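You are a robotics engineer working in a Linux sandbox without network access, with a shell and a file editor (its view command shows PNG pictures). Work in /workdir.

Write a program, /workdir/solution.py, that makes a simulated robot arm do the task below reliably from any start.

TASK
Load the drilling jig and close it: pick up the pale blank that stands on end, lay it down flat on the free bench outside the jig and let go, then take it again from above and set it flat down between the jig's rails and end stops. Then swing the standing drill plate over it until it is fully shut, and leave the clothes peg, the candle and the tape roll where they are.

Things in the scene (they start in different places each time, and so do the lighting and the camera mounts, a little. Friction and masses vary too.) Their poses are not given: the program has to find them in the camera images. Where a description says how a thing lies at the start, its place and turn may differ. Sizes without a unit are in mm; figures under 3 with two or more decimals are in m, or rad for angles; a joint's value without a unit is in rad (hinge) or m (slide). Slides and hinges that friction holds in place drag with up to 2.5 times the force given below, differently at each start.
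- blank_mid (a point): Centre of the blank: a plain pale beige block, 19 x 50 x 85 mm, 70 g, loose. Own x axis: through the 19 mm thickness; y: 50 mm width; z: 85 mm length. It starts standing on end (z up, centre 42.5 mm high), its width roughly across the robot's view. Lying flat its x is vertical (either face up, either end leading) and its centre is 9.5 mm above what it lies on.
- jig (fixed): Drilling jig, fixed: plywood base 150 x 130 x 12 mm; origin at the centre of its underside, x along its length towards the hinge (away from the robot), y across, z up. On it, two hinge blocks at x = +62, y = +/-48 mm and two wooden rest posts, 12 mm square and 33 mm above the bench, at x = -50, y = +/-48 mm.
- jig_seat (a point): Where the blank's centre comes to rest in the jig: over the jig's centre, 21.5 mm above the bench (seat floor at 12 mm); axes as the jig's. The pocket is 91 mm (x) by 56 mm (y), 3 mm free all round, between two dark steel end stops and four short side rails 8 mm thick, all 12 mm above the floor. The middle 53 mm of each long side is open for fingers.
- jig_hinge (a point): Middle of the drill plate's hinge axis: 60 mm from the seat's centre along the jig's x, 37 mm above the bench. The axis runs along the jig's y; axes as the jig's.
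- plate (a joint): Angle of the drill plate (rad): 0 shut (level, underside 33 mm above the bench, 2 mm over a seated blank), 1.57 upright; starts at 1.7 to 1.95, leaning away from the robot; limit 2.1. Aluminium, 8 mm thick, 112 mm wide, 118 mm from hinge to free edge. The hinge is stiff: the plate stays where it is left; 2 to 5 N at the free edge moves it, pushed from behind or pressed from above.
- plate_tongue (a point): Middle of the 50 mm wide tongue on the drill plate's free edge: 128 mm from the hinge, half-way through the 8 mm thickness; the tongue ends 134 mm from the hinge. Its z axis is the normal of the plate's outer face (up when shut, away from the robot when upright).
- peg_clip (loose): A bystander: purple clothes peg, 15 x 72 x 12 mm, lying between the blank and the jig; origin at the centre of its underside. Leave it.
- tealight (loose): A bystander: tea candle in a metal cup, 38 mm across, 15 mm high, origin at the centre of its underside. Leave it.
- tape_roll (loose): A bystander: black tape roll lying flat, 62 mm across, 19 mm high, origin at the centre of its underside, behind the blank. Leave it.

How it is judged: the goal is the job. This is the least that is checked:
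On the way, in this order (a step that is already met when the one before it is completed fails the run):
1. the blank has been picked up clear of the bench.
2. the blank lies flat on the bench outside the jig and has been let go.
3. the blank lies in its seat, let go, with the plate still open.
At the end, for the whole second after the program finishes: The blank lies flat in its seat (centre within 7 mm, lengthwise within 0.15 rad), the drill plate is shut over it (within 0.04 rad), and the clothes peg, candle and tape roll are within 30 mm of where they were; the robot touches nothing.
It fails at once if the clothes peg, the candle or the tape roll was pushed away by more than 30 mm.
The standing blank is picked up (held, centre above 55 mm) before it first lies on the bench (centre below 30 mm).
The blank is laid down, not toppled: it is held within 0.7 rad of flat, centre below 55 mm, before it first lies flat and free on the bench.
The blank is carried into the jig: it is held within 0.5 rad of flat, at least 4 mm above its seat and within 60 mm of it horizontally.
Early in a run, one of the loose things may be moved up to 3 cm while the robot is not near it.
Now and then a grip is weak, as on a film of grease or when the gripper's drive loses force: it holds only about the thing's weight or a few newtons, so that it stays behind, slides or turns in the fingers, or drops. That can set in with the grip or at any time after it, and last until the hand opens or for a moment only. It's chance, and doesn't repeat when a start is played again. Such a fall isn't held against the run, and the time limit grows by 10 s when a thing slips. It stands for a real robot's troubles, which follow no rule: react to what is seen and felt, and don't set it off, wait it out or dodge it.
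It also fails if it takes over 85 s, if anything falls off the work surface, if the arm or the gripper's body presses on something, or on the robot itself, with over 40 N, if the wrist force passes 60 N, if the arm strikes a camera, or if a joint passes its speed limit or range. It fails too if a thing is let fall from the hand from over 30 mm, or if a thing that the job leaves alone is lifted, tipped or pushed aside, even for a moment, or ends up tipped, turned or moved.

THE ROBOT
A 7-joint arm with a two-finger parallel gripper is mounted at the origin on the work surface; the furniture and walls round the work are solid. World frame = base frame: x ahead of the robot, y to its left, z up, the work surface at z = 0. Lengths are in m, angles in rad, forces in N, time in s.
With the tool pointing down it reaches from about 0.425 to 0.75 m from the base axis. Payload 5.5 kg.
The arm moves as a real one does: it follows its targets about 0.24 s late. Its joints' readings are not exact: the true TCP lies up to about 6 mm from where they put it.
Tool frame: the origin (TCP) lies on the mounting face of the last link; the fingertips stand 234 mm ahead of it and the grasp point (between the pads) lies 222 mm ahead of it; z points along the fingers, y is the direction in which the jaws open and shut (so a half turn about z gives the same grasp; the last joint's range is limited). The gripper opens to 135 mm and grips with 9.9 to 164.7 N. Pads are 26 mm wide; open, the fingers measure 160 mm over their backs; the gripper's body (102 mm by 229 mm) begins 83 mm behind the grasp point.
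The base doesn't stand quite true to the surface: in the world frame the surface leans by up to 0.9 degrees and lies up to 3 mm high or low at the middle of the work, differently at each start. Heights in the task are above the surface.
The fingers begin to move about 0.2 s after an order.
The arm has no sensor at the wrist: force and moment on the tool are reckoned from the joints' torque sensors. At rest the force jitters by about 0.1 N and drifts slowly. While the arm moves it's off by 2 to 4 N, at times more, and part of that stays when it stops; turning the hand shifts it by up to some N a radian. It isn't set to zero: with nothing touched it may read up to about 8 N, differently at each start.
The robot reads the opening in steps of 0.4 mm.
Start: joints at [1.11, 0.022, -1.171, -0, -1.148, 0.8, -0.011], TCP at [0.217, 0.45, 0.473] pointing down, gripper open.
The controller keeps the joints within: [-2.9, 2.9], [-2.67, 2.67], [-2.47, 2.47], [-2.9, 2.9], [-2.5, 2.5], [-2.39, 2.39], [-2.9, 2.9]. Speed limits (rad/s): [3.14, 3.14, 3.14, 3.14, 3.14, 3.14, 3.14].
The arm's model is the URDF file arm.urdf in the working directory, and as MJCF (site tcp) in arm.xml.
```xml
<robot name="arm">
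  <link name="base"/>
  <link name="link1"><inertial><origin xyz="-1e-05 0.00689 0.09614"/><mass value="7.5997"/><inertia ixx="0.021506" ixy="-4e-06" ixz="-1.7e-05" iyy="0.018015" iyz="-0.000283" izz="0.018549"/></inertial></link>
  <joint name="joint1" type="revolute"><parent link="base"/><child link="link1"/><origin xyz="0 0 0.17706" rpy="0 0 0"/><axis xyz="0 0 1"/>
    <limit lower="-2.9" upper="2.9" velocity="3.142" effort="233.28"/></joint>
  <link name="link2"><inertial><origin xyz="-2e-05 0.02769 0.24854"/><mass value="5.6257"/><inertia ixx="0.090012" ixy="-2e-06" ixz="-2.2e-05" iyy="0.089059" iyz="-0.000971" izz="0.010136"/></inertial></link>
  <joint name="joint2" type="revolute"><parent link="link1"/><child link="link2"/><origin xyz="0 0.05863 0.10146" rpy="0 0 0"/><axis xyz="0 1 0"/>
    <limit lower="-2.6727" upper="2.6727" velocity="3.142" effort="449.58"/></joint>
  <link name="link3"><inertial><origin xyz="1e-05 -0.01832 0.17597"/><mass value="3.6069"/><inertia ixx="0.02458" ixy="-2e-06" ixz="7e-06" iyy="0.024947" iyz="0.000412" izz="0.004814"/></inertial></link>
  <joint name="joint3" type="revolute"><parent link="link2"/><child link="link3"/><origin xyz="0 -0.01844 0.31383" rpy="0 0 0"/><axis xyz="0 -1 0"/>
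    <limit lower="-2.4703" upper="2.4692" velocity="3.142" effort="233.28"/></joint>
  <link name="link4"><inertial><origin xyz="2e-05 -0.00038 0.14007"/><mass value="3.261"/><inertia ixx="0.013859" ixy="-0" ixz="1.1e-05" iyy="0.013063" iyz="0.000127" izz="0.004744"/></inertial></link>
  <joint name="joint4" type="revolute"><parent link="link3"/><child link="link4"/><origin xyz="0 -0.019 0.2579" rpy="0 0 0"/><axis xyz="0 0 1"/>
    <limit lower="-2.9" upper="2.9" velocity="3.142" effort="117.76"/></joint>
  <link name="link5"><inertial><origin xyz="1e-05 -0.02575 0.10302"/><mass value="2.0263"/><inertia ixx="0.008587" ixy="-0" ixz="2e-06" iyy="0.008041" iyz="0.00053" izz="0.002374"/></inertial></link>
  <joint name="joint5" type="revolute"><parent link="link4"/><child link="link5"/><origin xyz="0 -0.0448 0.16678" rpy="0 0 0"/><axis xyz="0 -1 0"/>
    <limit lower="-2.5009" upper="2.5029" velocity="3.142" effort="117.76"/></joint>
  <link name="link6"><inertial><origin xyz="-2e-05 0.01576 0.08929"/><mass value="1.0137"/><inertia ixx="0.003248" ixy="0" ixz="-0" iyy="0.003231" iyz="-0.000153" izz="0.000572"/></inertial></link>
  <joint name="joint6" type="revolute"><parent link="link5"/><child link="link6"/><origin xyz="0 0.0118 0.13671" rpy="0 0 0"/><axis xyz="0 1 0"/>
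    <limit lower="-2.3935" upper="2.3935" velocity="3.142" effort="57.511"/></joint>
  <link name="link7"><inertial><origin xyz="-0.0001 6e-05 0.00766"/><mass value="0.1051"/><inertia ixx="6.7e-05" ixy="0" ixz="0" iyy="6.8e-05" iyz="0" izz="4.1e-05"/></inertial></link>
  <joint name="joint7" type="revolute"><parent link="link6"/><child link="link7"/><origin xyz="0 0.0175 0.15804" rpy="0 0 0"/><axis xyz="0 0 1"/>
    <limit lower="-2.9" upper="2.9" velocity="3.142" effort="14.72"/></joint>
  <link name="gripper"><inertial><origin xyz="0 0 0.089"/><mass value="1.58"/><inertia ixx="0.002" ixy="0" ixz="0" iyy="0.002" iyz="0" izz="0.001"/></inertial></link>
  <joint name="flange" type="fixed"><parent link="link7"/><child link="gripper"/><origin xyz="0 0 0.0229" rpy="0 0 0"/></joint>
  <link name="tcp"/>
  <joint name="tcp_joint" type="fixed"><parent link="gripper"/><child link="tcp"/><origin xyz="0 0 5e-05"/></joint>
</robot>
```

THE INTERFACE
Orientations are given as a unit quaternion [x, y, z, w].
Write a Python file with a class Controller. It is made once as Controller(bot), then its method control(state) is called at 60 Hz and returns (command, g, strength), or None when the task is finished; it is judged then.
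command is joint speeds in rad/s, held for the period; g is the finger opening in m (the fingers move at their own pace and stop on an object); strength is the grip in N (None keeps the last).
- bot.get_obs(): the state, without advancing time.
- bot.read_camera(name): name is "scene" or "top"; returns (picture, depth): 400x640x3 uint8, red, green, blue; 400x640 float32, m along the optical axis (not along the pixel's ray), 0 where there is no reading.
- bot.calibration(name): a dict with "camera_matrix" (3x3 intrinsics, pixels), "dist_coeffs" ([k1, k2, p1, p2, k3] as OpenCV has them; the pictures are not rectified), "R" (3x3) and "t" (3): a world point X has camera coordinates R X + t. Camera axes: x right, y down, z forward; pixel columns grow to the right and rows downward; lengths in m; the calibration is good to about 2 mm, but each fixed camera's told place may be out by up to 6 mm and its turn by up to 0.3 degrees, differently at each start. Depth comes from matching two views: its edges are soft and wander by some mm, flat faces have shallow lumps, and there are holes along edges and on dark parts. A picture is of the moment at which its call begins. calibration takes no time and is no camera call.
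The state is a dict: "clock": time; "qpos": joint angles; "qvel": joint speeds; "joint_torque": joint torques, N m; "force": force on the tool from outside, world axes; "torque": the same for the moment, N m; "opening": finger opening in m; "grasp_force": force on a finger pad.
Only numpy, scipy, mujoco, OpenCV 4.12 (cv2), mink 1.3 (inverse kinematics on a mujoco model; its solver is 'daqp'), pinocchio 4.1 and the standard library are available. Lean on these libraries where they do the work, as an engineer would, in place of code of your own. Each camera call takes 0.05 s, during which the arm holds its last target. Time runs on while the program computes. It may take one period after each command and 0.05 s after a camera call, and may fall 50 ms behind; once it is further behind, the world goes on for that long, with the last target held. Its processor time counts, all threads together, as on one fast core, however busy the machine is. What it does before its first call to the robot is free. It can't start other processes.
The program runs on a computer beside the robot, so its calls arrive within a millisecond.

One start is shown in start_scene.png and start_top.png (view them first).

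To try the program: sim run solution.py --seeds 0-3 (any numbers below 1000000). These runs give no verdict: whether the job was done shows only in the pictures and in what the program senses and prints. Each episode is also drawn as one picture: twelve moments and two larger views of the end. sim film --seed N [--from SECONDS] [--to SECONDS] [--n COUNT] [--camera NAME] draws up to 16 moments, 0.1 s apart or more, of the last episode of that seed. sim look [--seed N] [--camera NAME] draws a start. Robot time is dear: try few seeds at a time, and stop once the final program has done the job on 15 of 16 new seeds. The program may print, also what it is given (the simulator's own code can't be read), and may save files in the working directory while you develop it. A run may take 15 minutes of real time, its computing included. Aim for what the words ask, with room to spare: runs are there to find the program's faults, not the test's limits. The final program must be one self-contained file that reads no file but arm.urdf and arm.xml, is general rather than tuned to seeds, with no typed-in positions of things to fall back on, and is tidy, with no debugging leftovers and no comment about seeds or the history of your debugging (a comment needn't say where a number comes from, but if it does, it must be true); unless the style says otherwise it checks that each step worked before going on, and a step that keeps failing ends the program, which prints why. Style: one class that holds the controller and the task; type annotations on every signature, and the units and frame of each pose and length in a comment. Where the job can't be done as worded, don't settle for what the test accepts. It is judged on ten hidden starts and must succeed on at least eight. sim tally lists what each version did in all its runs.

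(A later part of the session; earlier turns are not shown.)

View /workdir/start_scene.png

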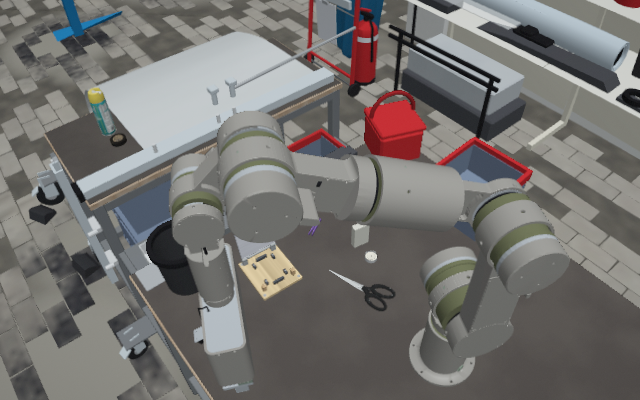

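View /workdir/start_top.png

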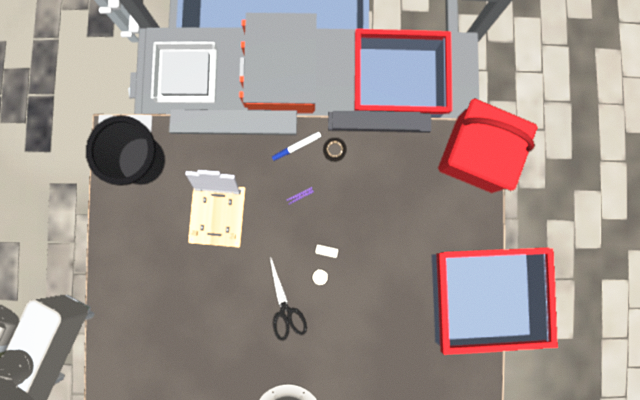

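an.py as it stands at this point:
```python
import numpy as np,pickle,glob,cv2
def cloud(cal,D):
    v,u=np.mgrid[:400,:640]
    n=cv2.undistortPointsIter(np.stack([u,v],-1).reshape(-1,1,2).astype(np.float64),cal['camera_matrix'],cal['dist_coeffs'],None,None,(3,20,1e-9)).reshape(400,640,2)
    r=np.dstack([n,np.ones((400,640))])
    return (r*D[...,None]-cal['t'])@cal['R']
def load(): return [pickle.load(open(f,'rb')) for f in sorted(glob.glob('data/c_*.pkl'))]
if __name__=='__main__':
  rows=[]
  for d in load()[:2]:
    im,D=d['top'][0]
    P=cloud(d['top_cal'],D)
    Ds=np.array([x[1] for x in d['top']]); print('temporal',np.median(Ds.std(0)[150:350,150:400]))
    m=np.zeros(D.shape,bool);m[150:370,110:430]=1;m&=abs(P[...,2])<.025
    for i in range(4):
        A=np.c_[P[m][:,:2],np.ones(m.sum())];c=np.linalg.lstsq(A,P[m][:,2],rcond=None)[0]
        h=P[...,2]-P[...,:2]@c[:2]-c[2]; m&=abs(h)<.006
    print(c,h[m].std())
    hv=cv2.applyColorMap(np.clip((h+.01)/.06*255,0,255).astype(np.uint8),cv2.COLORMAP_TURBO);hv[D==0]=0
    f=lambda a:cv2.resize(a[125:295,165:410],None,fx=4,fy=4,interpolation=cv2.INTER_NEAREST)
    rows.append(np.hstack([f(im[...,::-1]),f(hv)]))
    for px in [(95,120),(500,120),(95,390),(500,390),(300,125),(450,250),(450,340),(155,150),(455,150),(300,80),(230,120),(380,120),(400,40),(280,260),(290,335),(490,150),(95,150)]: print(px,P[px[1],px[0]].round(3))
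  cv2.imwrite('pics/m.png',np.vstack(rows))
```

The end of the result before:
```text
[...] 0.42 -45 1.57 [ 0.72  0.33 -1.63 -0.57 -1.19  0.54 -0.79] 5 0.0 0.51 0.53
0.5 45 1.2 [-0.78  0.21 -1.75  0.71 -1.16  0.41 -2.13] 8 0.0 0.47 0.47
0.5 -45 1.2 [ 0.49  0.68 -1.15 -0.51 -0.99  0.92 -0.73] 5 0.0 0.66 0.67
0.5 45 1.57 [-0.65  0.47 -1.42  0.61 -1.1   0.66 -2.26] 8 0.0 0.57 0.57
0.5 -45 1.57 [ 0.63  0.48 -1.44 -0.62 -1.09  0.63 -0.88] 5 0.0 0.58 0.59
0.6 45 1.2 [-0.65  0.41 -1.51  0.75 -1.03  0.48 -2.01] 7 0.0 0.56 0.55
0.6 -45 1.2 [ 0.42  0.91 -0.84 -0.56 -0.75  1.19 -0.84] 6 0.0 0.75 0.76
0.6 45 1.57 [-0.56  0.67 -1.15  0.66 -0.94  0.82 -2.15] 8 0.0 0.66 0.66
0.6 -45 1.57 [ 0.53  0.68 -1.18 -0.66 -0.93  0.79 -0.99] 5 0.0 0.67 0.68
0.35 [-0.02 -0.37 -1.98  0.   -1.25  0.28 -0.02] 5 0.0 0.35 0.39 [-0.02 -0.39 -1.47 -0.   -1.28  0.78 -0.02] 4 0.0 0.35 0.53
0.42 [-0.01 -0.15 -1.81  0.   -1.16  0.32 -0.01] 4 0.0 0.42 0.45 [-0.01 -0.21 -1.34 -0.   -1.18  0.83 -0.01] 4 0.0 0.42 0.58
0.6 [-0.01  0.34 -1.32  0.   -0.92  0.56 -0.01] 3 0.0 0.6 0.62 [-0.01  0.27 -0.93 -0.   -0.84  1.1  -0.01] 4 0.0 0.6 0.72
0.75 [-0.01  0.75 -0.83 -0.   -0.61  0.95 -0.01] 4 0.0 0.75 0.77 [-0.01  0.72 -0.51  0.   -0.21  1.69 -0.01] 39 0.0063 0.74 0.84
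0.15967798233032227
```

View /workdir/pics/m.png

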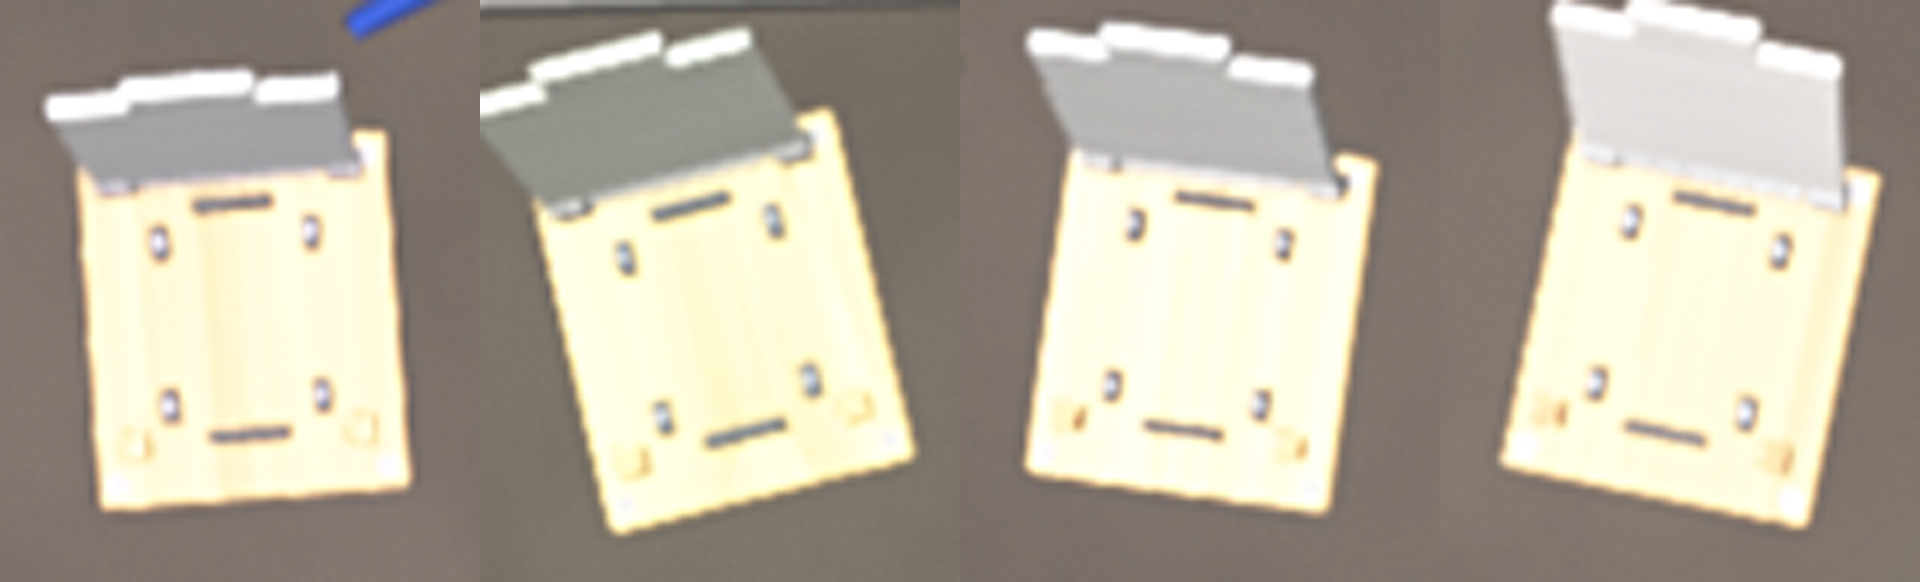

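```bash
cd /workdir; cat > an3.py <<'E'
from an import *
def ortho(cal,img,x,y,z,yaw,n,res):
    c,s=np.cos(yaw),np.sin(yaw);h=(n-1)/2*res
    A=np.array([[c*res,-s*res,x-c*h+s*h],[s*res,c*res,y-s*h-c*h],[0,0,z]])
    H=cal['R']@A;H[:,2]+=cal['t']
    mx,my=cv2.initUndistortRectifyMap(cal['camera_matrix'],cal['dist_coeffs'],np.linalg.inv(H),np.eye(3),(n,n),cv2.CV_32FC1)
    return cv2.remap(img,mx,my,cv2.INTER_LINEAR)
n=181;Y,X=np.mgrid[:n,:n]-90.
box=lambda cx,cy,a,b:np.clip(a/2+.5-abs(abs(X)-cx),0,1)*np.clip(b/2+.5-abs(abs(Y)-cy),0,1)
def fit(cal,img,p,z,T,M):
    p=np.array(p)
    for i in range(2):
        o=ortho(cal,img,p[0],p[1],z,p[2],n,.001)
        cc,W=cv2.findTransformECC(T.astype('f'),o,np.eye(2,3,dtype='f'),cv2.MOTION_EUCLIDEAN,(3,40,1e-5),M.astype(np.uint8),7)
        d=(W@[90,90,1]-90)*.001;c,s=np.cos(p[2]),np.sin(p[2])
        p+=[c*d[0]-s*d[1],s*d[0]+c*d[1],np.arctan2(W[1,0],W[0,0])]
    return p,cc
o=[]
for d,g in zip(load(),[(.522,.09,.04),(.573,.215,.25),(.528,.217,-.1),(.55,.17,-.15)]):
    im=d['top'][0][0].astype('f');cal=d['top_cal'];P=cloud(cal,d['top'][0][1]);zb=np.median(P[180:300,200:400,2])
    p,cc=fit(cal,im[...,0].copy(),g,zb+.012,box(0,0,150,130),X<40);print(p.round(4),cc)
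    for z in(.018,.021,.024):
      q,cc=fit(cal,im[...,0].copy(),p,zb+z,1-box(48.5,0,6,32)-.6*box(34.5,32,14,8),(abs(X)<54)&(abs(Y)<40));print('  ',z,((q-p)*1000).round(1),cc)
    o.append(ortho(cal,im,p[0],p[1],zb+.022,p[2],641,.00025))
m=np.mean(o,0).astype(np.uint8)[...,::-1].copy()
for k in range(0,641,40): m[k,::4]=0;m[::4,k]=0
cv2.imwrite('pics/m.png',m)
E
python3 an3.py
```

View /workdir/pics/m.png

```text
[0.5219 0.0904 0.0646] 0.9849431781551868
   0.018 [ 1.  -0.2 -0.9] 0.9763785950432043
   0.021 [ 1.  -0.4  4.9] 0.9788320009723298
   0.024 [ 0.9 -0.8  1. ] 0.9800251408129392
[0.572  0.2143 0.2246] 0.9753668419384017
   0.018 [2.  0.3 0.9] 0.9826811082064464
   0.021 [ 1.2 -0.2  0.7] 0.982696330462878
   0.024 [ 1.6 -0.9  0.5] 0.9829868465790774
[ 0.5298  0.2187 -0.1589] 0.9791521870414142
   0.018 [ 1.1 -1.4  1.5] 0.9616759869380451
   0.021 [ 1.6 -1.9  2.7] 0.9674752637172757
   0.024 [ 1.2 -2.   1.5] 0.9728905094545314
[ 0.5493  0.1669 -0.1957] 0.9831437072339657
   0.018 [ 1.8 -1.1 -1.1] 0.973444208193864
   0.021 [ 1.2 -1.5 -0.2] 0.9742423352117258
   0.024 [ 1.1 -2.1  3.5] 0.9779431938838711
```

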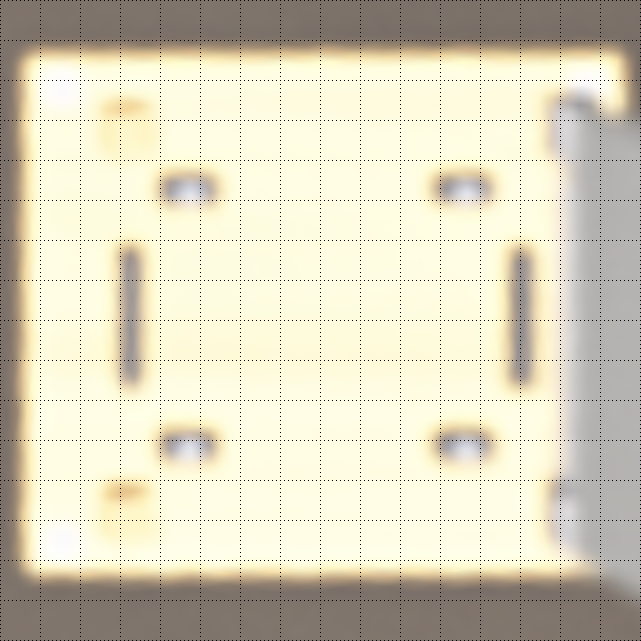

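```bash
cd /workdir; cat > solution.py <<'E'
"""Lay the standing blank flat, load it into the drilling jig and shut the drill plate.

Lengths are in m, angles in rad, forces in N and times in s.
The bench frame is the world frame tilted and raised so that z = 0 is the work surface
as the top camera sees it. Everything is in that frame unless a comment says otherwise.
A hand pose is [x, y, z, yaw, pitch] of the grasp point: the jaws open level and across the
heading `yaw`; pitch 0 points the fingers down and a positive pitch swings them to the heading.
A face pose is [x, y, z, yaw] of the middle of a level rectangle, its long side along `yaw`.
"""
from collections.abc import Callable, Generator
from typing import Any

import cv2
import mink
import mujoco
import numpy as np
from scipy.interpolate import CubicSpline
from scipy.spatial.transform import Rotation

Array = np.ndarray
Command = tuple[Array, float, float]  # joint speeds (rad/s), opening (m), grip (N)
Steps = Generator[Command, None, Any]

DT = 1 / 60
ATTEMPTS = 4

# Blank (m). For each way it can rest: long and short side of its top face, and that face's height.
LENGTH, WIDTH, THICKNESS = 0.085, 0.050, 0.019
RESTS = {"end": (WIDTH, THICKNESS, LENGTH), "edge": (LENGTH, THICKNESS, WIDTH),
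         "flat": (LENGTH, WIDTH, THICKNESS)}

# Jig (m, jig frame). Steel parts are (|x|, |y|, length, width, darkness in the picture).
FLOOR, RAIL_TOP = 0.012, 0.024
STEEL = ((0.0485, 0.0, 0.006, 0.036, 1.0), (0.034, 0.032, 0.015, 0.008, 0.6))
HINGE_X, HINGE_Z, PLATE_HALF = 0.060, 0.037, 0.004
PUSH_RADIUS = 0.105  # from the hinge to where the fingertips bear on the plate

# Hand (m, tool frame).
GRASP_AHEAD = 0.222  # grasp point ahead of the TCP
TIP_AHEAD = 0.012  # fingertips ahead of the grasp point
PAD_HALF = 0.013
LEAN = 0.18  # pitch (rad) for grips from above; it keeps the hand's body off the open plate
GRIP = 50.0

# Map of obstacle heights: first cell's centre (x, y), cell size, and cells along x and y.
MAP_ORIGIN, CELL, MAP_SIZE = np.array([0.0, -0.6]), 0.005, (200, 240)
LOW_THING = 0.020  # height given to things that show in colour but are lost in the depth noise


class Controller:
    """Runs the task as a generator that yields one command per control period."""

    def __init__(self, bot: Any) -> None:
        self.bot = bot
        self.model = mujoco.MjModel.from_xml_path("arm.xml")
        # Narrowed ranges (rad) keep the elbow up and the arm from folding onto itself.
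        self.model.jnt_range[[2, 4, 5]] = [[-2.15, -0.3], [-2.0, 2.0], [-2.15, 2.15]]
        self.arm = mink.Configuration(self.model)
        self.limits = [mink.ConfigurationLimit(self.model, min_distance_from_limits=0.03)]
        self.tool_task = mink.FrameTask("tcp", "site", position_cost=30.0, orientation_cost=10.0)
        self.posture = np.array([0.0, 0.2, -1.2, 0.0, -0.9, 0.7, 0.0])
        self.posture_task = mink.PostureTask(
            self.model, cost=0.02 * np.array([0.2, 0.3, 1.5, 1.0, 1.0, 1.0, 0.2]))
        self.posture_task.set_target(self.posture)

        calibration = bot.calibration("top")
        self.intrinsics = np.asarray(calibration["camera_matrix"])
        self.distortion = np.asarray(calibration["dist_coeffs"])
        # A bench point p has camera coordinates camera_rotation @ p + camera_shift.
        self.camera_rotation = np.asarray(calibration["R"])
        self.camera_shift = np.asarray(calibration["t"])
        pixels = np.mgrid[:400, :640][::-1].reshape(2, -1).T.astype(np.float32)
        rays = cv2.undistortPoints(pixels[:, None], self.intrinsics, self.distortion)
        self.rays = np.dstack([rays.reshape(400, 640, 2), np.ones((400, 640))])

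        # The arm's readings put a bench point p at bench_rotation @ (p + arm_offset) (world frame).
        self.bench_rotation = np.eye(3)
        self.arm_offset = np.zeros(3)
        self.picture = np.zeros((400, 640, 3), np.float32)
        self.cloud = np.zeros((400, 640, 3))  # bench point of each pixel; z = -1 without a reading
        self.heights = np.full(MAP_SIZE, LOW_THING, np.float32)  # 0 on free bench
        self.jig = np.zeros(4)  # face pose of the seat's floor

        self.state = bot.get_obs()
        self.target = np.array(self.state["qpos"])  # joint target (rad)
        self.pose = self.hand_pose(self.target)  # hand pose at the target
        self.home = self.pose.copy()
        self.opening = float(self.state["opening"])
        self.strength = GRIP
        self.steps = self.run()

    def control(self, state: dict[str, Any]) -> Command | None:
        self.state = state
        try:
            return next(self.steps, None)
        except RuntimeError as reason:
            print(f"Stopped at {state['clock']:.1f} s: {reason}")
            return None

    def report(self, message: str) -> None:
        print(f"{self.state['clock']:5.1f} s  {message}")

    # ---------------------------------------------------------------- task

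    def run(self) -> Steps:
        self.look(frames=3)
        self.fit_bench()
        self.find_jig()
        yield from self.load_jig()
        yield from self.shut_plate()
        self.report("done: the blank is seated and the plate is shut")

    def load_jig(self) -> Steps:
        """Take the next step that the blank's observed state calls for, until it is seated."""
        rest, face = self.find_blank()
        self.map_obstacles(rest, face)
        expected = face[:3]
        laid = None  # hand pose at which the blank was last laid on the bench
        was_laid = False
        for _ in range(2 * ATTEMPTS):
            rest, face = yield from self.survey(expected)
            self.report(f"blank seen on its {rest} at {face.round(4)}")
            if was_laid and rest == "flat" and self.is_seated(face):
                return
            if rest == "flat" and laid is not None and self.calibrate(laid, face):
                was_laid, laid = True, None
                yield from self.seat_blank(face)
                expected = self.jig[:3]
            else:
                laid = yield from self.lay_down(rest, face)
                expected = face[:3] if laid is None else laid[:3]
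        raise RuntimeError("the blank could not be brought into its seat")

    def lay_down(self, rest: str, face: Array) -> Steps:
        """Lay the blank flat and parallel to the jig. Returns the hand pose there, None if lost."""
        grasp, site = self.plan_lay_down(rest, face)
        width = LENGTH if rest == "edge" else WIDTH
        self.report(f"grasp {grasp.round(3)} site {site.round(3)}")
        if not (yield from self.pick(grasp, width, feel=rest == "flat")):
            return None
        if not (yield from self.travel(self.raised(site, 0.020), held=width)):
            return None
        touched = yield from self.lower(site[2] - 0.015)
        held = self.holds(width)
        self.report(f"touch {touched} {self.pose[2] - site[2]:.4f} {held}")
        laid = self.pose.copy()
        yield from self.release(width)
        return laid if touched and held and rest != "edge" else None

    def calibrate(self, laid: Array, face: Array) -> bool:
        """Correct the arm's offset across the jaws from where it left the blank, if that is sound."""
        across = self.turn(laid[3])[:, 1]
        miss = laid[:3] - face[:3]
        askew = self.wrap(face[3] - laid[3])
        self.report(f"miss {(miss @ self.turn(laid[3])).round(4)} askew {askew:.3f}")
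        if abs(miss @ across) > 0.02 or np.hypot(*miss[:2]) > 0.04 or abs(askew) > 0.06:
            return False
        self.shift_arm((miss @ across) * across)
        return True

    def seat_blank(self, face: Array) -> Steps:
        """Take the flat blank from above and set it down in the pocket."""
        yaw = self.jig[3] + self.wrap(face[3] - self.jig[3])
        grasp = np.array([*face[:2], self.tip_drop(LEAN) + 0.002, yaw, LEAN])
        if not (yield from self.pick(grasp, WIDTH, feel=True)):
            return
        seat = np.array([*self.jig[:2], self.pose[2] + FLOOR, self.jig[3], LEAN])
        above = RAIL_TOP - FLOOR + 0.008
        if not (yield from self.travel(self.raised(seat, 0.045), held=WIDTH)):
            return
        yield from self.move([self.raised(seat, above)])
        yield from self.settle()
        touched = yield from self.lower(seat[2] - 0.008)
        self.report(f"seat touch {touched} {self.pose[2] - seat[2]:.4f}")
        yield from self.release(WIDTH)

    def is_seated(self, face: Array) -> bool:
        self.report(f"in jig frame {((face[:3] - self.jig[:3]) @ self.turn(self.jig[3])).round(4)}")
        return bool(np.hypot(*(face[:2] - self.jig[:2])) < 0.006
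                    and abs(self.wrap(face[3] - self.jig[3])) < 0.1)

    def shut_plate(self) -> Steps:
        """Push the plate over from behind with closed fingers and press it onto its posts."""
        self.opening = 0.0
        arc = [self.push_pose(angle) for angle in np.linspace(1.57, 0.12, 12)]
        behind = arc[0].copy()
        behind[:3] += self.turn(self.jig[3]) @ [0.068, 0.0, 0.0]
        yield from self.travel(self.raised(behind, 0.055))
        yield from self.move([behind])
        yield from self.move([arc[0], *arc[1:]], speed=0.10)
        shut = self.push_pose(0.0)
        touched = yield from self.lower(shut[2] - 0.008, force=16.0)
        self.report(f"plate touch {touched} {self.pose[2] - shut[2]:.4f}")
        yield from self.move([self.raised(self.pose, 0.06)])
        yield from self.stand_aside(self.jig[:3])
        self.look(frames=3)

    def push_pose(self, angle: float) -> Array:
        """Hand pose whose leading fingertip edge lies on the outer face of the plate at `angle`."""
        c, s = np.cos(angle), np.sin(angle)
        contact = np.array([HINGE_X - PUSH_RADIUS * c + PLATE_HALF * s, 0.0,
                            HINGE_Z + PUSH_RADIUS * s + PLATE_HALF * c])  # jig frame
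        pose = np.array([*self.jig[:2], 0.0, self.jig[3], LEAN])
        pose[:3] += self.turn(self.jig[3]) @ contact - self.axes(pose) @ [PAD_HALF, 0.0, TIP_AHEAD]
        return pose

    # ---------------------------------------------------------------- handling

    def pick(self, grasp: Array, width: float, feel: bool) -> Steps:
        """Close on the blank at hand pose `grasp`; with `feel`, first find the surface by touch."""
        self.opening = width + 0.04
        yield from self.travel(self.raised(grasp, 0.06))
        if feel:
            yield from self.move([self.raised(grasp, 0.012)])
            yield from self.lower(grasp[2] - 0.018)
            self.report(f"feel {self.pose[2] - grasp[2] + 0.002:.4f}")
            self.shift_arm(np.array([0.0, 0.0, self.pose[2] - self.tip_drop(LEAN)]))
        yield from self.move([grasp])
        yield from self.settle()
        yield from self.jaws(0.0)
        self.report(f"gripped {self.state['opening']:.4f} {self.state['grasp_force']:.1f}")
        if self.holds(width):
            return True
        yield from self.release(width)
        return False

    def release(self, width: float) -> Steps:
        yield from self.jaws(width + 0.025)
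        yield from self.move([self.raised(self.pose, 0.07)])

    def holds(self, width: float) -> bool:
        return abs(self.state["opening"] - width) < 0.005

    def jaws(self, opening: float) -> Steps:
        """Order an opening and wait until the fingers have come to rest."""
        self.opening = opening
        readings = []
        while len(readings) < 30 or (np.ptp(readings[-10:]) > 0.0005 and len(readings) < 180):
            readings.append(self.state["opening"])
            yield self.command(self.target)

    # ---------------------------------------------------------------- planning

    def plan_lay_down(self, rest: str, face: Array) -> tuple[Array, Array]:
        """Hand poses for taking the blank and for leaving it flat on free bench near the jig."""
        room = cv2.distanceTransform((self.heights == 0).astype(np.uint8), cv2.DIST_L2, 5) * CELL
        cells = np.mgrid[:MAP_SIZE[0]:3, :MAP_SIZE[1]:3].reshape(2, -1).T
        spots, room = MAP_ORIGIN + cells * CELL, room[cells[:, 0], cells[:, 1]]
        usable = (room > 0.06) & (np.linalg.norm(spots, axis=1) > 0.425)
        cost = np.linalg.norm(spots - self.jig[:2], axis=1) + 8 * np.maximum(0.09 - room, 0)
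        spots = spots[usable][np.argsort(cost[usable])]
        for grasp, pitch in self.grasps(rest, face):
            if not self.feasible(grasp):
                continue
            for spot in spots:
                site = np.array([*spot, self.tip_drop(pitch) + 0.002, self.jig[3], pitch])
                regrasp = np.array([*spot, self.tip_drop(LEAN), self.jig[3], LEAN])
                if self.feasible(site) and self.feasible(regrasp):
                    return grasp, site
        raise RuntimeError("found no way to take the blank and lay it on free bench")

    def grasps(self, rest: str, face: Array) -> list[tuple[Array, float]]:
        """Hand poses on the blank, best first, each with the pitch at which it then lies flat."""
        bearing = np.arctan2(face[1], face[0])
        if rest == "flat":
            yaw = bearing + self.wrap(face[3] - bearing)
            return [(np.array([*face[:2], face[2] - THICKNESS + self.tip_drop(LEAN) + 0.002,
                               yaw, LEAN]), LEAN)]
        yaw = bearing + self.wrap(face[3] + np.pi / 2 - bearing)
        options = []
        for pitch in np.radians([45, 50, -45, -50, 40, -40, -35]):
            side = np.sign(pitch)
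            flat_pitch = pitch - side * np.pi / 2
            # Off the mid-plane, so that the fingertips end up just above the blank's underside.
            offset = self.tip_drop(flat_pitch) + 0.002 - THICKNESS / 2
            xy = face[:2] - side * offset * self.turn(yaw)[:2, 0]
            options.append((np.array([*xy, face[2] / 2 + 0.008, yaw, pitch]), flat_pitch))
        return options

    def feasible(self, pose: Array) -> bool:
        """Whether the open hand can come straight down to `pose`."""
        above = self.raised(pose, 0.06)
        return (self.is_clear(pose, self.hand_points(0.09), 0.005)
                and self.solve(pose) is not None and self.solve(above) is not None)

    def hand_points(self, opening: float, held: bool = False) -> Array:
        """Points over the hand, and round a held blank (tool axes, from the grasp point)."""
        back = opening / 2 + 0.015
        boxes = [((-0.051, -0.115, -0.222), (0.051, 0.115, -0.083)),
                 ((-PAD_HALF, -back, -0.083), (PAD_HALF, back, TIP_AHEAD))]
        if held:
            boxes.append(((-0.04, -0.025, -0.03), (0.04, 0.025, 0.02)))
        grids = [np.meshgrid(*(np.linspace(a, b, int((b - a) / 0.025) + 2) for a, b in zip(*box)))
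                 for box in boxes]
        return np.vstack([np.stack(grid, -1).reshape(-1, 3) for grid in grids])

    def is_clear(self, pose: Array, points: Array, margin: float) -> bool:
        """Whether `points` of the hand at `pose` stay `margin` above every obstacle."""
        points = pose[:3] + points @ self.axes(pose).T
        cells = np.clip(np.rint((points[:, :2] - MAP_ORIGIN) / CELL).astype(int),
                        0, np.subtract(MAP_SIZE, 1))
        heights = self.heights[cells[:, 0], cells[:, 1]]
        return bool(np.all((heights == 0) | (points[:, 2] > heights + margin)))

    def travel(self, goal: Array, held: float | None = None) -> Steps:
        """Go up, across at the lowest clear height and down to hand pose `goal`.

        `held` is the gripped width of a carried blank; returns False if it is lost on the way.
        """
        points = self.hand_points(max(held or self.opening, self.state["opening"]), bool(held))
        for height in np.arange(0.085, 0.33, 0.02):
            ends = [np.array([*p[:2], max(p[2], height), *p[3:]]) for p in (self.pose, goal)]
            if all(self.is_clear(pose, points, 0.015) for pose in self.between(*ends)):
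                break
        else:
            raise RuntimeError("found no clear path")
        lost = (lambda: not self.holds(held)) if held else None
        for pose in (*ends, goal):
            yield from self.move([pose], stop=lost)
            if lost and lost():
                self.report("the blank slipped out of the hand")
                yield from self.release(held)
                return False
        return True

    def stand_aside(self, point: Array) -> Steps:
        """Move the arm as little as possible out of the top camera's view of `point`."""
        patch = point + np.mgrid[-1:2, -1:2, :1].reshape(3, -1).T * 0.075
        columns, rows = self.project(patch).T
        bearing = np.arctan2(point[1], point[0])
        now = np.arctan2(self.pose[1], self.pose[0])
        for angle in sorted(np.arange(-0.9, 1.25, 0.1),
                            key=lambda a: abs(a - bearing) + 0.5 * abs(a - now)):
            pose = np.array([0.47 * np.cos(angle), 0.47 * np.sin(angle), 0.22, angle, 0.0])
            if (self.is_clear(pose, self.hand_points(0.135), 0.03)
                    and not self.arm_mask(self.solve(pose))[rows, columns].any()):
                break
        else:
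            pose = self.home
        yield from self.travel(pose)
        yield from self.settle()

    # ---------------------------------------------------------------- motion

    def command(self, joints: Array) -> Command:
        speeds = np.clip((joints - self.target) / DT, -2.5, 2.5)
        self.target = self.target + speeds * DT
        return speeds, self.opening, self.strength

    def move(self, poses: list[Array], speed: float = 0.45,
             stop: Callable[[], bool] | None = None) -> Steps:
        """Move smoothly through hand poses at up to `speed` (m/s), ending early on `stop()`."""
        path = [self.pose]
        for pose in poses:
            path += list(self.between(path[-1], pose)[1:])
        joints = [self.target]
        for pose in path[1:]:
            joints.append(self.solve(pose, joints[-1]))
            if joints[-1] is None:
                raise RuntimeError(f"hand pose {pose.round(3)} is out of reach")
        # Time each piece would take at full speed.
        pieces = np.maximum(np.linalg.norm(np.diff(path, axis=0)[:, :3], axis=1) / speed,
                            np.abs(np.diff(joints, axis=0)).max(axis=1) / 1.5)
        times = np.concatenate([[0.0], np.cumsum(pieces + 1e-6)])
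        if times[-1] < 1e-3:
            return
        spline = CubicSpline(times, joints)
        ticks = int(max(1.5 * times[-1], 1.3 * np.sqrt(times[-1])) / DT) + 1
        for share in np.arange(1, ticks + 1) / ticks:
            yield self.command(spline(times[-1] * share ** 2 * (3 - 2 * share)))
            if stop and stop():
                self.pose = self.hand_pose(self.target)
                return
        self.pose = path[-1]

    def lower(self, z: float, force: float = 5.0) -> Steps:
        """Creep down towards height `z` until something pushes back with `force`; True if so."""
        yield from self.settle()
        start, drop = self.target, self.pose[2] - z
        end = self.solve(self.raised(self.pose, -drop), start)
        unloaded = self.state["force"][2]
        for share in np.linspace(0, 1, int(drop / 0.012 / DT)):
            yield self.command(start + share * (end - start))
            if self.state["force"][2] - unloaded > force:
                back = np.array(self.state["qpos"])
                for joints in np.linspace(self.target, back, 4)[1:]:
                    yield self.command(joints)
                self.pose = self.hand_pose(self.target)
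                yield from self.settle()
                return True
        self.pose = self.hand_pose(self.target)
        return False

    def settle(self) -> Steps:
        """Wait until the arm has caught up with its target."""
        for tick in range(60):
            if tick > 10 and np.abs(self.state["qvel"]).max() < 0.008:
                return
            yield self.command(self.target)

    # ---------------------------------------------------------------- geometry

    @staticmethod
    def wrap(angle: float) -> float:
        """The smallest angle that equals `angle` but for half turns."""
        return (angle + np.pi / 2) % np.pi - np.pi / 2

    @staticmethod
    def turn(yaw: float) -> Array:
        return Rotation.from_euler("z", yaw).as_matrix()

    @staticmethod
    def axes(pose: Array) -> Array:
        """The tool's axes at a hand pose, as columns."""
        return Rotation.from_euler("ZY", [pose[3], np.pi - pose[4]]).as_matrix()

    @staticmethod
    def raised(pose: Array, height: float) -> Array:
        return pose + [0.0, 0.0, height, 0.0, 0.0]

    @staticmethod
    def tip_drop(pitch: float) -> float:
        """How far the lowest fingertip edge lies below the grasp point."""
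        return TIP_AHEAD * np.cos(pitch) + PAD_HALF * abs(np.sin(pitch))

    @staticmethod
    def between(start: Array, end: Array) -> Array:
        """Closely spaced hand poses from `start` to `end`, curving round the robot's base."""
        count = 2 + int(max(np.linalg.norm((end - start)[:3]) / 0.02,
                            np.abs(end - start)[3:].max() / 0.1))
        polar = np.linspace(*([np.hypot(*p[:2]), np.arctan2(p[1], p[0]), *p[2:]]
                              for p in (start, end)), count)
        radius, bearing = polar[:, 0], polar[:, 1]
        return np.column_stack([radius * np.cos(bearing), radius * np.sin(bearing), polar[:, 2:]])

    def solve(self, pose: Array, guess: Array | None = None) -> Array | None:
        """Joint angles for a hand pose, or None if it is out of reach."""
        axes = self.bench_rotation @ self.axes(pose)
        tcp = self.bench_rotation @ (pose[:3] + self.arm_offset) - GRASP_AHEAD * axes[:, 2]
        self.tool_task.set_target(
            mink.SE3.from_rotation_and_translation(mink.SO3.from_matrix(axes), tcp))
        if guess is None:
            guess = np.array([np.arctan2(pose[1], pose[0]), *self.posture[1:]])
        self.arm.update(guess)
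        for _ in range(20):
            step = mink.solve_ik(self.arm, [self.tool_task, self.posture_task], 1.0, "daqp",
                                 damping=1e-6, limits=self.limits)
            self.arm.integrate_inplace(step * min(1.0, 0.4 / (np.abs(step).max() + 1e-12)), 1.0)
            if np.abs(step).max() < 1e-3:
                break
        reached = np.linalg.norm(self.tool_task.compute_error(self.arm)) < 5e-4
        return self.arm.q if reached else None

    def hand_pose(self, joints: Array) -> Array:
        self.arm.update(np.asarray(joints))
        axes = self.bench_rotation.T @ self.arm.data.site_xmat[0].reshape(3, 3)
        tcp = self.arm.data.site_xpos[0] @ self.bench_rotation - self.arm_offset
        yaw = np.arctan2(-axes[0, 1], axes[1, 1])
        pitch = np.arctan2(axes[:, 2] @ self.turn(yaw)[:, 0], -axes[2, 2])
        return np.array([*(tcp + GRASP_AHEAD * axes[:, 2]), yaw, pitch])

    def shift_arm(self, change: Array) -> None:
        """Add a measured `change` (x, y, z) to the offset between the arm and the camera."""
        self.arm_offset += change
        self.pose = self.hand_pose(self.target)

    # ---------------------------------------------------------------- vision

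    def look(self, frames: int = 2) -> None:
        """Average a few views of the top camera into `picture` and `cloud`."""
        pictures, depths = map(np.array, zip(*(self.bot.read_camera("top") for _ in range(frames))))
        self.picture = pictures.mean(axis=0, dtype=np.float32)
        depth = (depths.sum(axis=0) / np.maximum((depths > 0).sum(axis=0), 1)).astype(np.float32)
        depth = cv2.medianBlur(depth, 3)
        self.cloud = (self.rays * depth[..., None] - self.camera_shift) @ self.camera_rotation
        self.cloud[depth == 0, 2] = -1.0

    def survey(self, expected: Array) -> Steps:
        """Find the blank, looking first round point `expected` and then over the whole bench."""
        yield from self.stand_aside(expected)
        self.look()
        try:
            rest, face = self.find_blank()
        except RuntimeError:
            yield from self.travel(self.home)
            yield from self.settle()
            self.look()
            rest, face = self.find_blank()
        self.map_obstacles(rest, face)
        return rest, face

    def fit_bench(self) -> None:
        """Fit the work surface and move everything from the world frame to the bench frame."""
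        points = self.cloud[::3, ::3].reshape(-1, 3)
        points = points[(np.abs(points - [0.42, 0.0, 0.0]) < [0.28, 0.33, 0.03]).all(axis=1)]
        terms = np.column_stack([points[:, :2], np.ones(len(points))])
        on_bench = np.ones(len(points), bool)
        for tolerance in (0.010, 0.006, 0.005, 0.005):
            plane = np.linalg.lstsq(terms[on_bench], points[on_bench, 2], rcond=None)[0]
            on_bench = np.abs(points[:, 2] - terms @ plane) < tolerance
        self.bench_rotation = Rotation.from_rotvec([plane[1], -plane[0], 0.0]).as_matrix()
        origin = np.array([0.0, 0.0, plane[2]])  # world frame
        self.cloud = (self.cloud - origin) @ self.bench_rotation
        self.camera_shift = self.camera_shift + self.camera_rotation @ origin
        self.camera_rotation = self.camera_rotation @ self.bench_rotation
        # Until it is felt, the surface is taken to lie at world z = 0 in the middle of the work.
        self.shift_arm(np.array([0.0, 0.0, -0.5 * plane[0]]))
        self.home = self.pose.copy()

    def project(self, points: Array) -> Array:
        """Pixels (column, row) of bench points, kept within the picture."""
        seen = points @ self.camera_rotation.T + self.camera_shift
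        pixels = cv2.projectPoints(seen, np.zeros(3), np.zeros(3), self.intrinsics, self.distortion)
        return np.clip(np.rint(pixels[0][:, 0]), 0, [639, 399]).astype(np.int32)

    def overhead(self, image: Array, face: Array, size: tuple[int, int], step: float) -> Array:
        """Resample a camera image on a level grid centred on `face`, indexed [along, across]."""
        along, across = self.turn(face[3])[:, :2].T * step
        corner = face[:3] - along * (size[0] - 1) / 2 - across * (size[1] - 1) / 2
        to_camera = self.camera_rotation @ np.column_stack([across, along, corner])
        to_camera[:, 2] += self.camera_shift
        maps = cv2.initUndistortRectifyMap(self.intrinsics, self.distortion, np.linalg.inv(to_camera),
                                           np.eye(3), size[::-1], cv2.CV_32FC1)
        return cv2.remap(image.astype(np.float32), *maps, cv2.INTER_LINEAR)

    @staticmethod
    def rectangle(along: Array, across: Array, length: float, width: float, step: float) -> Array:
        """How much of each cell (size `step`, at `along`, `across`) a centred rectangle covers."""
        return (np.clip((length / 2 - np.abs(along)) / step + 0.5, 0, 1)
                * np.clip((width / 2 - np.abs(across)) / step + 0.5, 0, 1)).astype(np.float32)

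    def search(self, inside: Array, outside: Array, length: float, width: float, z: float,
               yaws: Array) -> tuple[float, Array]:
        """Best face pose at height `z` of a rectangle filled by one mask and not ringed by another.

        Returns it with its score, which is 1 for a perfect match.
        """
        step, size, area = 0.003, (221, 301), np.array([0.45, 0.0, z, 0.0])
        inside, outside = (self.overhead(mask, area, size, step) for mask in (inside, outside))
        half = int((np.hypot(length, width) / 2 + 0.015) / step)
        x, y = np.mgrid[-half:half + 1, -half:half + 1] * step
        best = -np.inf, area
        for yaw in yaws:
            along, across = x * np.cos(yaw) + y * np.sin(yaw), y * np.cos(yaw) - x * np.sin(yaw)
            core, rim, ring = (self.rectangle(along, across, length + extra, width + extra, step)
                               for extra in (0.0, 0.008, 0.020))
            ring -= rim
            scores = (cv2.filter2D(inside, -1, core / core.sum())
                      - cv2.filter2D(outside, -1, ring / ring.sum()))
            cell = np.unravel_index(scores.argmax(), size)
            if scores[cell] > best[0]:
                xy = area[:2] + (cell - np.subtract(size, 1) / 2) * step
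                best = float(scores[cell]), np.array([*xy, z, yaw])
        return best

    def align(self, image: Array, face: Array, template: Array) -> tuple[float, Array]:
        """Refine a face pose by aligning a 1 mm template with an image; returns match and pose."""
        pad, face, match = 12, face.copy(), 0.0
        middle = (np.array(template.shape[::-1]) - 1) / 2
        for _ in range(2):
            view = self.overhead(image, face, tuple(np.add(template.shape, 2 * pad)), 0.001)
            try:
                match, warp = cv2.findTransformECC(
                    template, view, np.float32([[1, 0, pad], [0, 1, pad]]), cv2.MOTION_EUCLIDEAN,
                    (cv2.TERM_CRITERIA_COUNT | cv2.TERM_CRITERIA_EPS, 40, 1e-5), None, 7)
            except cv2.error:
                return 0.0, face
            across, along = (warp @ [*middle, 1] - middle - pad) * 0.001
            face[:3] += self.turn(face[3]) @ [along, across, 0.0]
            face[3] -= np.arctan2(warp[1, 0], warp[0, 0])
        return match, face

    def find_jig(self) -> None:
        """Find the plywood base, then fix the seat by the steel stops and rails."""
        red, green, blue = np.moveaxis(self.picture, 2, 0)
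        wood = (green > 170) & (red - blue > 10) & (np.abs(self.cloud[..., 2]) < 0.05)
        # The plate hides the base beyond the hinge, which leaves a square to be seen.
        _, face = self.search(wood, wood, 0.13, 0.13, FLOOR, np.arange(-0.6, 0.61, 0.075))
        face[:3] += self.turn(face[3]) @ [0.01, 0.0, 0.008]
        x, y = np.abs(np.mgrid[-54:55, -39:40]) * 0.001
        template = 1 - sum(dark * self.rectangle(x - cx, y - cy, length, width, 0.001)
                           for cx, cy, length, width, dark in STEEL)
        match, face = self.align(red, face, template)
        if match < 0.8:
            raise RuntimeError("the jig's rails and stops were not found")
        self.jig = np.array([*face[:2], FLOOR, face[3]])
        self.report(f"jig {self.jig.round(4)} match {match:.2f}")

    def find_blank(self) -> tuple[str, Array]:
        """How the blank rests (a key of RESTS), and the face pose of its top."""
        red, _, blue = np.moveaxis(self.picture, 2, 0)
        white = (blue > 215) & (np.abs(red - blue) < 15) & ~self.arm_mask(self.target)
        top = cv2.dilate(self.cloud[..., 2], np.ones((5, 5)))
        found = {}
        for rest, (length, width, z) in RESTS.items():
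            level = (top > z - 0.015) & (top < z + 0.035)
            found[rest] = self.search(white & level, white, length, width, z,
                                      np.arange(0, np.pi, np.pi / 15))
        rest = max(found, key=lambda name: found[name][0])
        score, face = found[rest]
        length, width, _ = RESTS[rest]
        if np.all(np.abs((face[:3] - self.jig[:3]) @ self.turn(self.jig[3]))[:2] < 0.06):
            face[2] += FLOOR
        rows, columns = int(length * 500) + 6, int(width * 500) + 6
        x, y = np.mgrid[-rows:rows + 1, -columns:columns + 1] * 0.001
        match, face = self.align(np.maximum(blue, 180), face,
                                 self.rectangle(x, y, length, width, 0.001))
        self.report(f"scores { {k: round(v[0], 2) for k, v in found.items()} } match {match:.2f}")
        if score < 0.5 or match < 0.5:
            raise RuntimeError("the blank was not found")
        return rest, face

    def arm_mask(self, joints: Array) -> Array:
        """Pixels of the top camera that the arm may cover."""
        pose = self.hand_pose(joints)
        links = self.arm.data.xpos[2:] @ self.bench_rotation - self.arm_offset
        balls = links[:, None] + 0.09 * np.array([[1, 0, 0], [-1, 0, 0], [0, 1, 0], [0, -1, 0]])
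        parts = [np.vstack(pair) for pair in zip(balls, balls[1:])]
        parts.append(pose[:3] + self.hand_points(0.135) @ self.axes(pose).T)
        mask = np.zeros((400, 640), np.uint8)
        for part in parts:
            cv2.fillConvexPoly(mask, cv2.convexHull(self.project(part)), 1)
        return cv2.dilate(mask, np.ones((17, 17))) > 0

    def map_obstacles(self, rest: str, face: Array) -> None:
        """Renew the height map wherever the camera sees it, leaving out the blank at `face`."""
        length, width, height = RESTS[rest]
        corners = np.mgrid[-1:2:2, -1:2:2, -2:1:2].reshape(3, -1).T * [length, width, height] / 2
        blank = np.zeros((400, 640), np.uint8)
        outline = cv2.convexHull(self.project(face[:3] + corners @ self.turn(face[3]).T))
        blank = cv2.dilate(cv2.fillConvexPoly(blank, outline, 1), np.ones((11, 11))) > 0
        arm, z = self.arm_mask(self.target), self.cloud[..., 2]

        bench = np.median(self.picture[np.abs(z) < 0.004][::10], axis=0)
        ratio = self.picture / bench
        odd = (np.abs(ratio.mean(axis=2) - 1.05) > 0.33) | (np.ptp(ratio, axis=2) > 0.25)
        odd |= (z < -0.03) & (z > -0.99)
        middle = np.array([*(MAP_ORIGIN + np.subtract(MAP_SIZE, 1) / 2 * CELL), 0.0, 0.0])
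        heights = LOW_THING * np.float32(self.overhead(~odd | blank, middle, MAP_SIZE, CELL) < 0.6)
        points = self.cloud[(z > LOW_THING) & ~arm & ~blank]
        cells = np.rint((points[:, :2] - MAP_ORIGIN) / CELL).astype(int)
        inside = ((cells >= 0) & (cells < MAP_SIZE)).all(axis=1)
        np.maximum.at(heights, tuple(cells[inside].T), points[inside, 2])
        # The plate's thin upper edge is often missing from the depth picture.
        plate = np.mgrid[0.056:0.115:0.003, -0.056:0.057:0.003, :1].reshape(3, -1).T  # jig frame
        plate = self.jig[:2] + (plate @ self.turn(self.jig[3]).T)[:, :2]
        heights[tuple(np.rint((plate - MAP_ORIGIN) / CELL).astype(int).T)] = 0.172

        grow = cv2.getStructuringElement(cv2.MORPH_ELLIPSE, (5, 5))
        hidden = cv2.dilate(self.overhead(arm, middle, MAP_SIZE, CELL), grow) > 0
        heights = cv2.dilate(heights, grow)
        self.heights = np.where(hidden, np.maximum(self.heights, heights * (heights > LOW_THING)),
                                heights)
E
cat > devtail.py <<'E'

import pickle as _pk, time as _tm
_Base = Controller
class Controller(_Base):
    def __init__(s, bot):
        s.log=[]; s.looks=[]; super().__init__(bot)
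    def look(s, frames=2):
        super().look(frames); s.looks.append(dict(t=s.state['clock'],pic=s.picture.copy(),cloud=s.cloud.astype('f'),target=s.target.copy(),R=s.camera_rotation,T=s.camera_shift,H=s.heights))
    def control(s, st):
        try: r=super().control(st)
        except Exception:
            import traceback; print(traceback.format_exc()); r=None
        s.log.append(np.r_[st['clock'],st['qpos'],s.target,st['force'],st['torque'],st['opening'],st['grasp_force'],st['qvel'],s.arm_offset,st['joint_torque']])
        if r is None:
            f='/workdir/data/r_%d.pkl'%(_tm.time()*1000%1e8); print(f)
            _pk.dump(dict(log=np.array(s.log),looks=s.looks,jig=s.jig,Rb=s.bench_rotation,cal=s.bot.calibration('top')),open(f,'wb'))
        return r
E
cat > off.py <<'E'
import solution as S,numpy as np,cv2,time
from an import load
o=[]
for d in load():
    class B:
        i=0
        def calibration(s,n):return d[n+'_cal']
        def get_obs(s):return d['obs']
        def read_camera(s,n):s.i+=1;return d[n][s.i%5]
    c=S.Controller(B());t=time.process_time()
    c.look(3);c.fit_bench();c.find_jig();print(time.process_time()-t);r,f=c.find_blank();print(r,f,time.process_time()-t);c.map_obstacles(r,f);print(time.process_time()-t)
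    g,s=c.plan_lay_down(r,f);print(g.round(3),s.round(3),c.solve(g).round(2),c.solve(s).round(2),time.process_time()-t)
    h=cv2.applyColorMap(np.clip(np.sqrt(c.heights/.25)*255,0,255).astype(np.uint8),cv2.COLORMAP_TURBO)
    for p in(g,s):cv2.circle(h,tuple(((p[:2]-S.MAP_ORIGIN)/S.CELL).astype(int)[::-1].tolist()),3,(255,255,255))
    o.append(cv2.resize(h[::-1,::-1],None,fx=2,fy=2))
cv2.imwrite('pics/m.png',np.hstack(o))
E
python3 off.py
```

View /workdir/pics/m.png

```text
  0.0 s  jig [0.5234 0.0898 0.012  0.0646] match 0.97
0.698908401
  0.0 s  scores {'end': 0.84, 'edge': 0.59, 'flat': 0.3} match 0.98
end [ 0.48189998 -0.13680261  0.085       1.31278278] 2.848739727
2.9159648019999995
[ 0.492 -0.139  0.05  -0.258 -0.785] [0.495 0.27  0.02  0.065 0.785] [-0.28  1.   -0.62 -0.01 -0.65  1.64 -0.03] [ 1.2   0.19 -2.12 -1.13 -1.93 -1.14  1.95] 2.9625414389999998
  0.0 s  jig [0.5735 0.2147 0.012  0.2273] match 0.97
0.6823309029999995
  0.0 s  scores {'end': 0.91, 'edge': 0.57, 'flat': 0.28} match 0.99
end [ 0.49405819 -0.2054834   0.085       1.07011258] 2.828403314999999
2.8784580849999992
[ 0.485 -0.201  0.05  -0.501  0.698] [ 0.405  0.165  0.02   0.227 -0.873] [-0.14 -0.31 -2.12 -0.36 -1.7  -0.99  0.56] [ 0.3   0.94 -0.79  0.08 -0.83  1.46  0.09] 2.8961977439999993
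  0.0 s  jig [ 0.5311  0.217   0.012  -0.1591] match 0.96
0.6432948469999991
  0.0 s  scores {'end': 0.81, 'edge': 0.58, 'flat': 0.28} match 0.98
end [ 0.51342909 -0.18046355  0.085       0.98473193] 2.7677182159999996
2.8169124850000005
[ 0.505 -0.175  0.05  -0.586  0.698] [ 0.345  0.255  0.02  -0.159 -0.873] [ 0.12 -0.21 -2.12 -0.63 -1.74 -0.97  1.07] [ 0.23  0.76 -1.03  0.36 -1.    1.14  0.45] 2.837379005
  0.0 s  jig [ 0.5506  0.1655  0.012  -0.1958] match 0.97
0.6189245549999995
  0.0 s  scores {'end': 0.88, 'edge': 0.57, 'flat': 0.3} match 0.99
end [ 0.50754267 -0.06309897  0.085       2.02276906] 2.746871058
2.7975026389999993
[ 0.498 -0.068  0.05   0.452  0.785] [ 0.375  0.21   0.02  -0.196 -0.785] [-1.05 -0.14 -2.12  0.84 -1.69 -0.45 -1.81] [ 0.17  0.71 -1.06  0.3  -1.    1.1   0.41] 2.809518701
```

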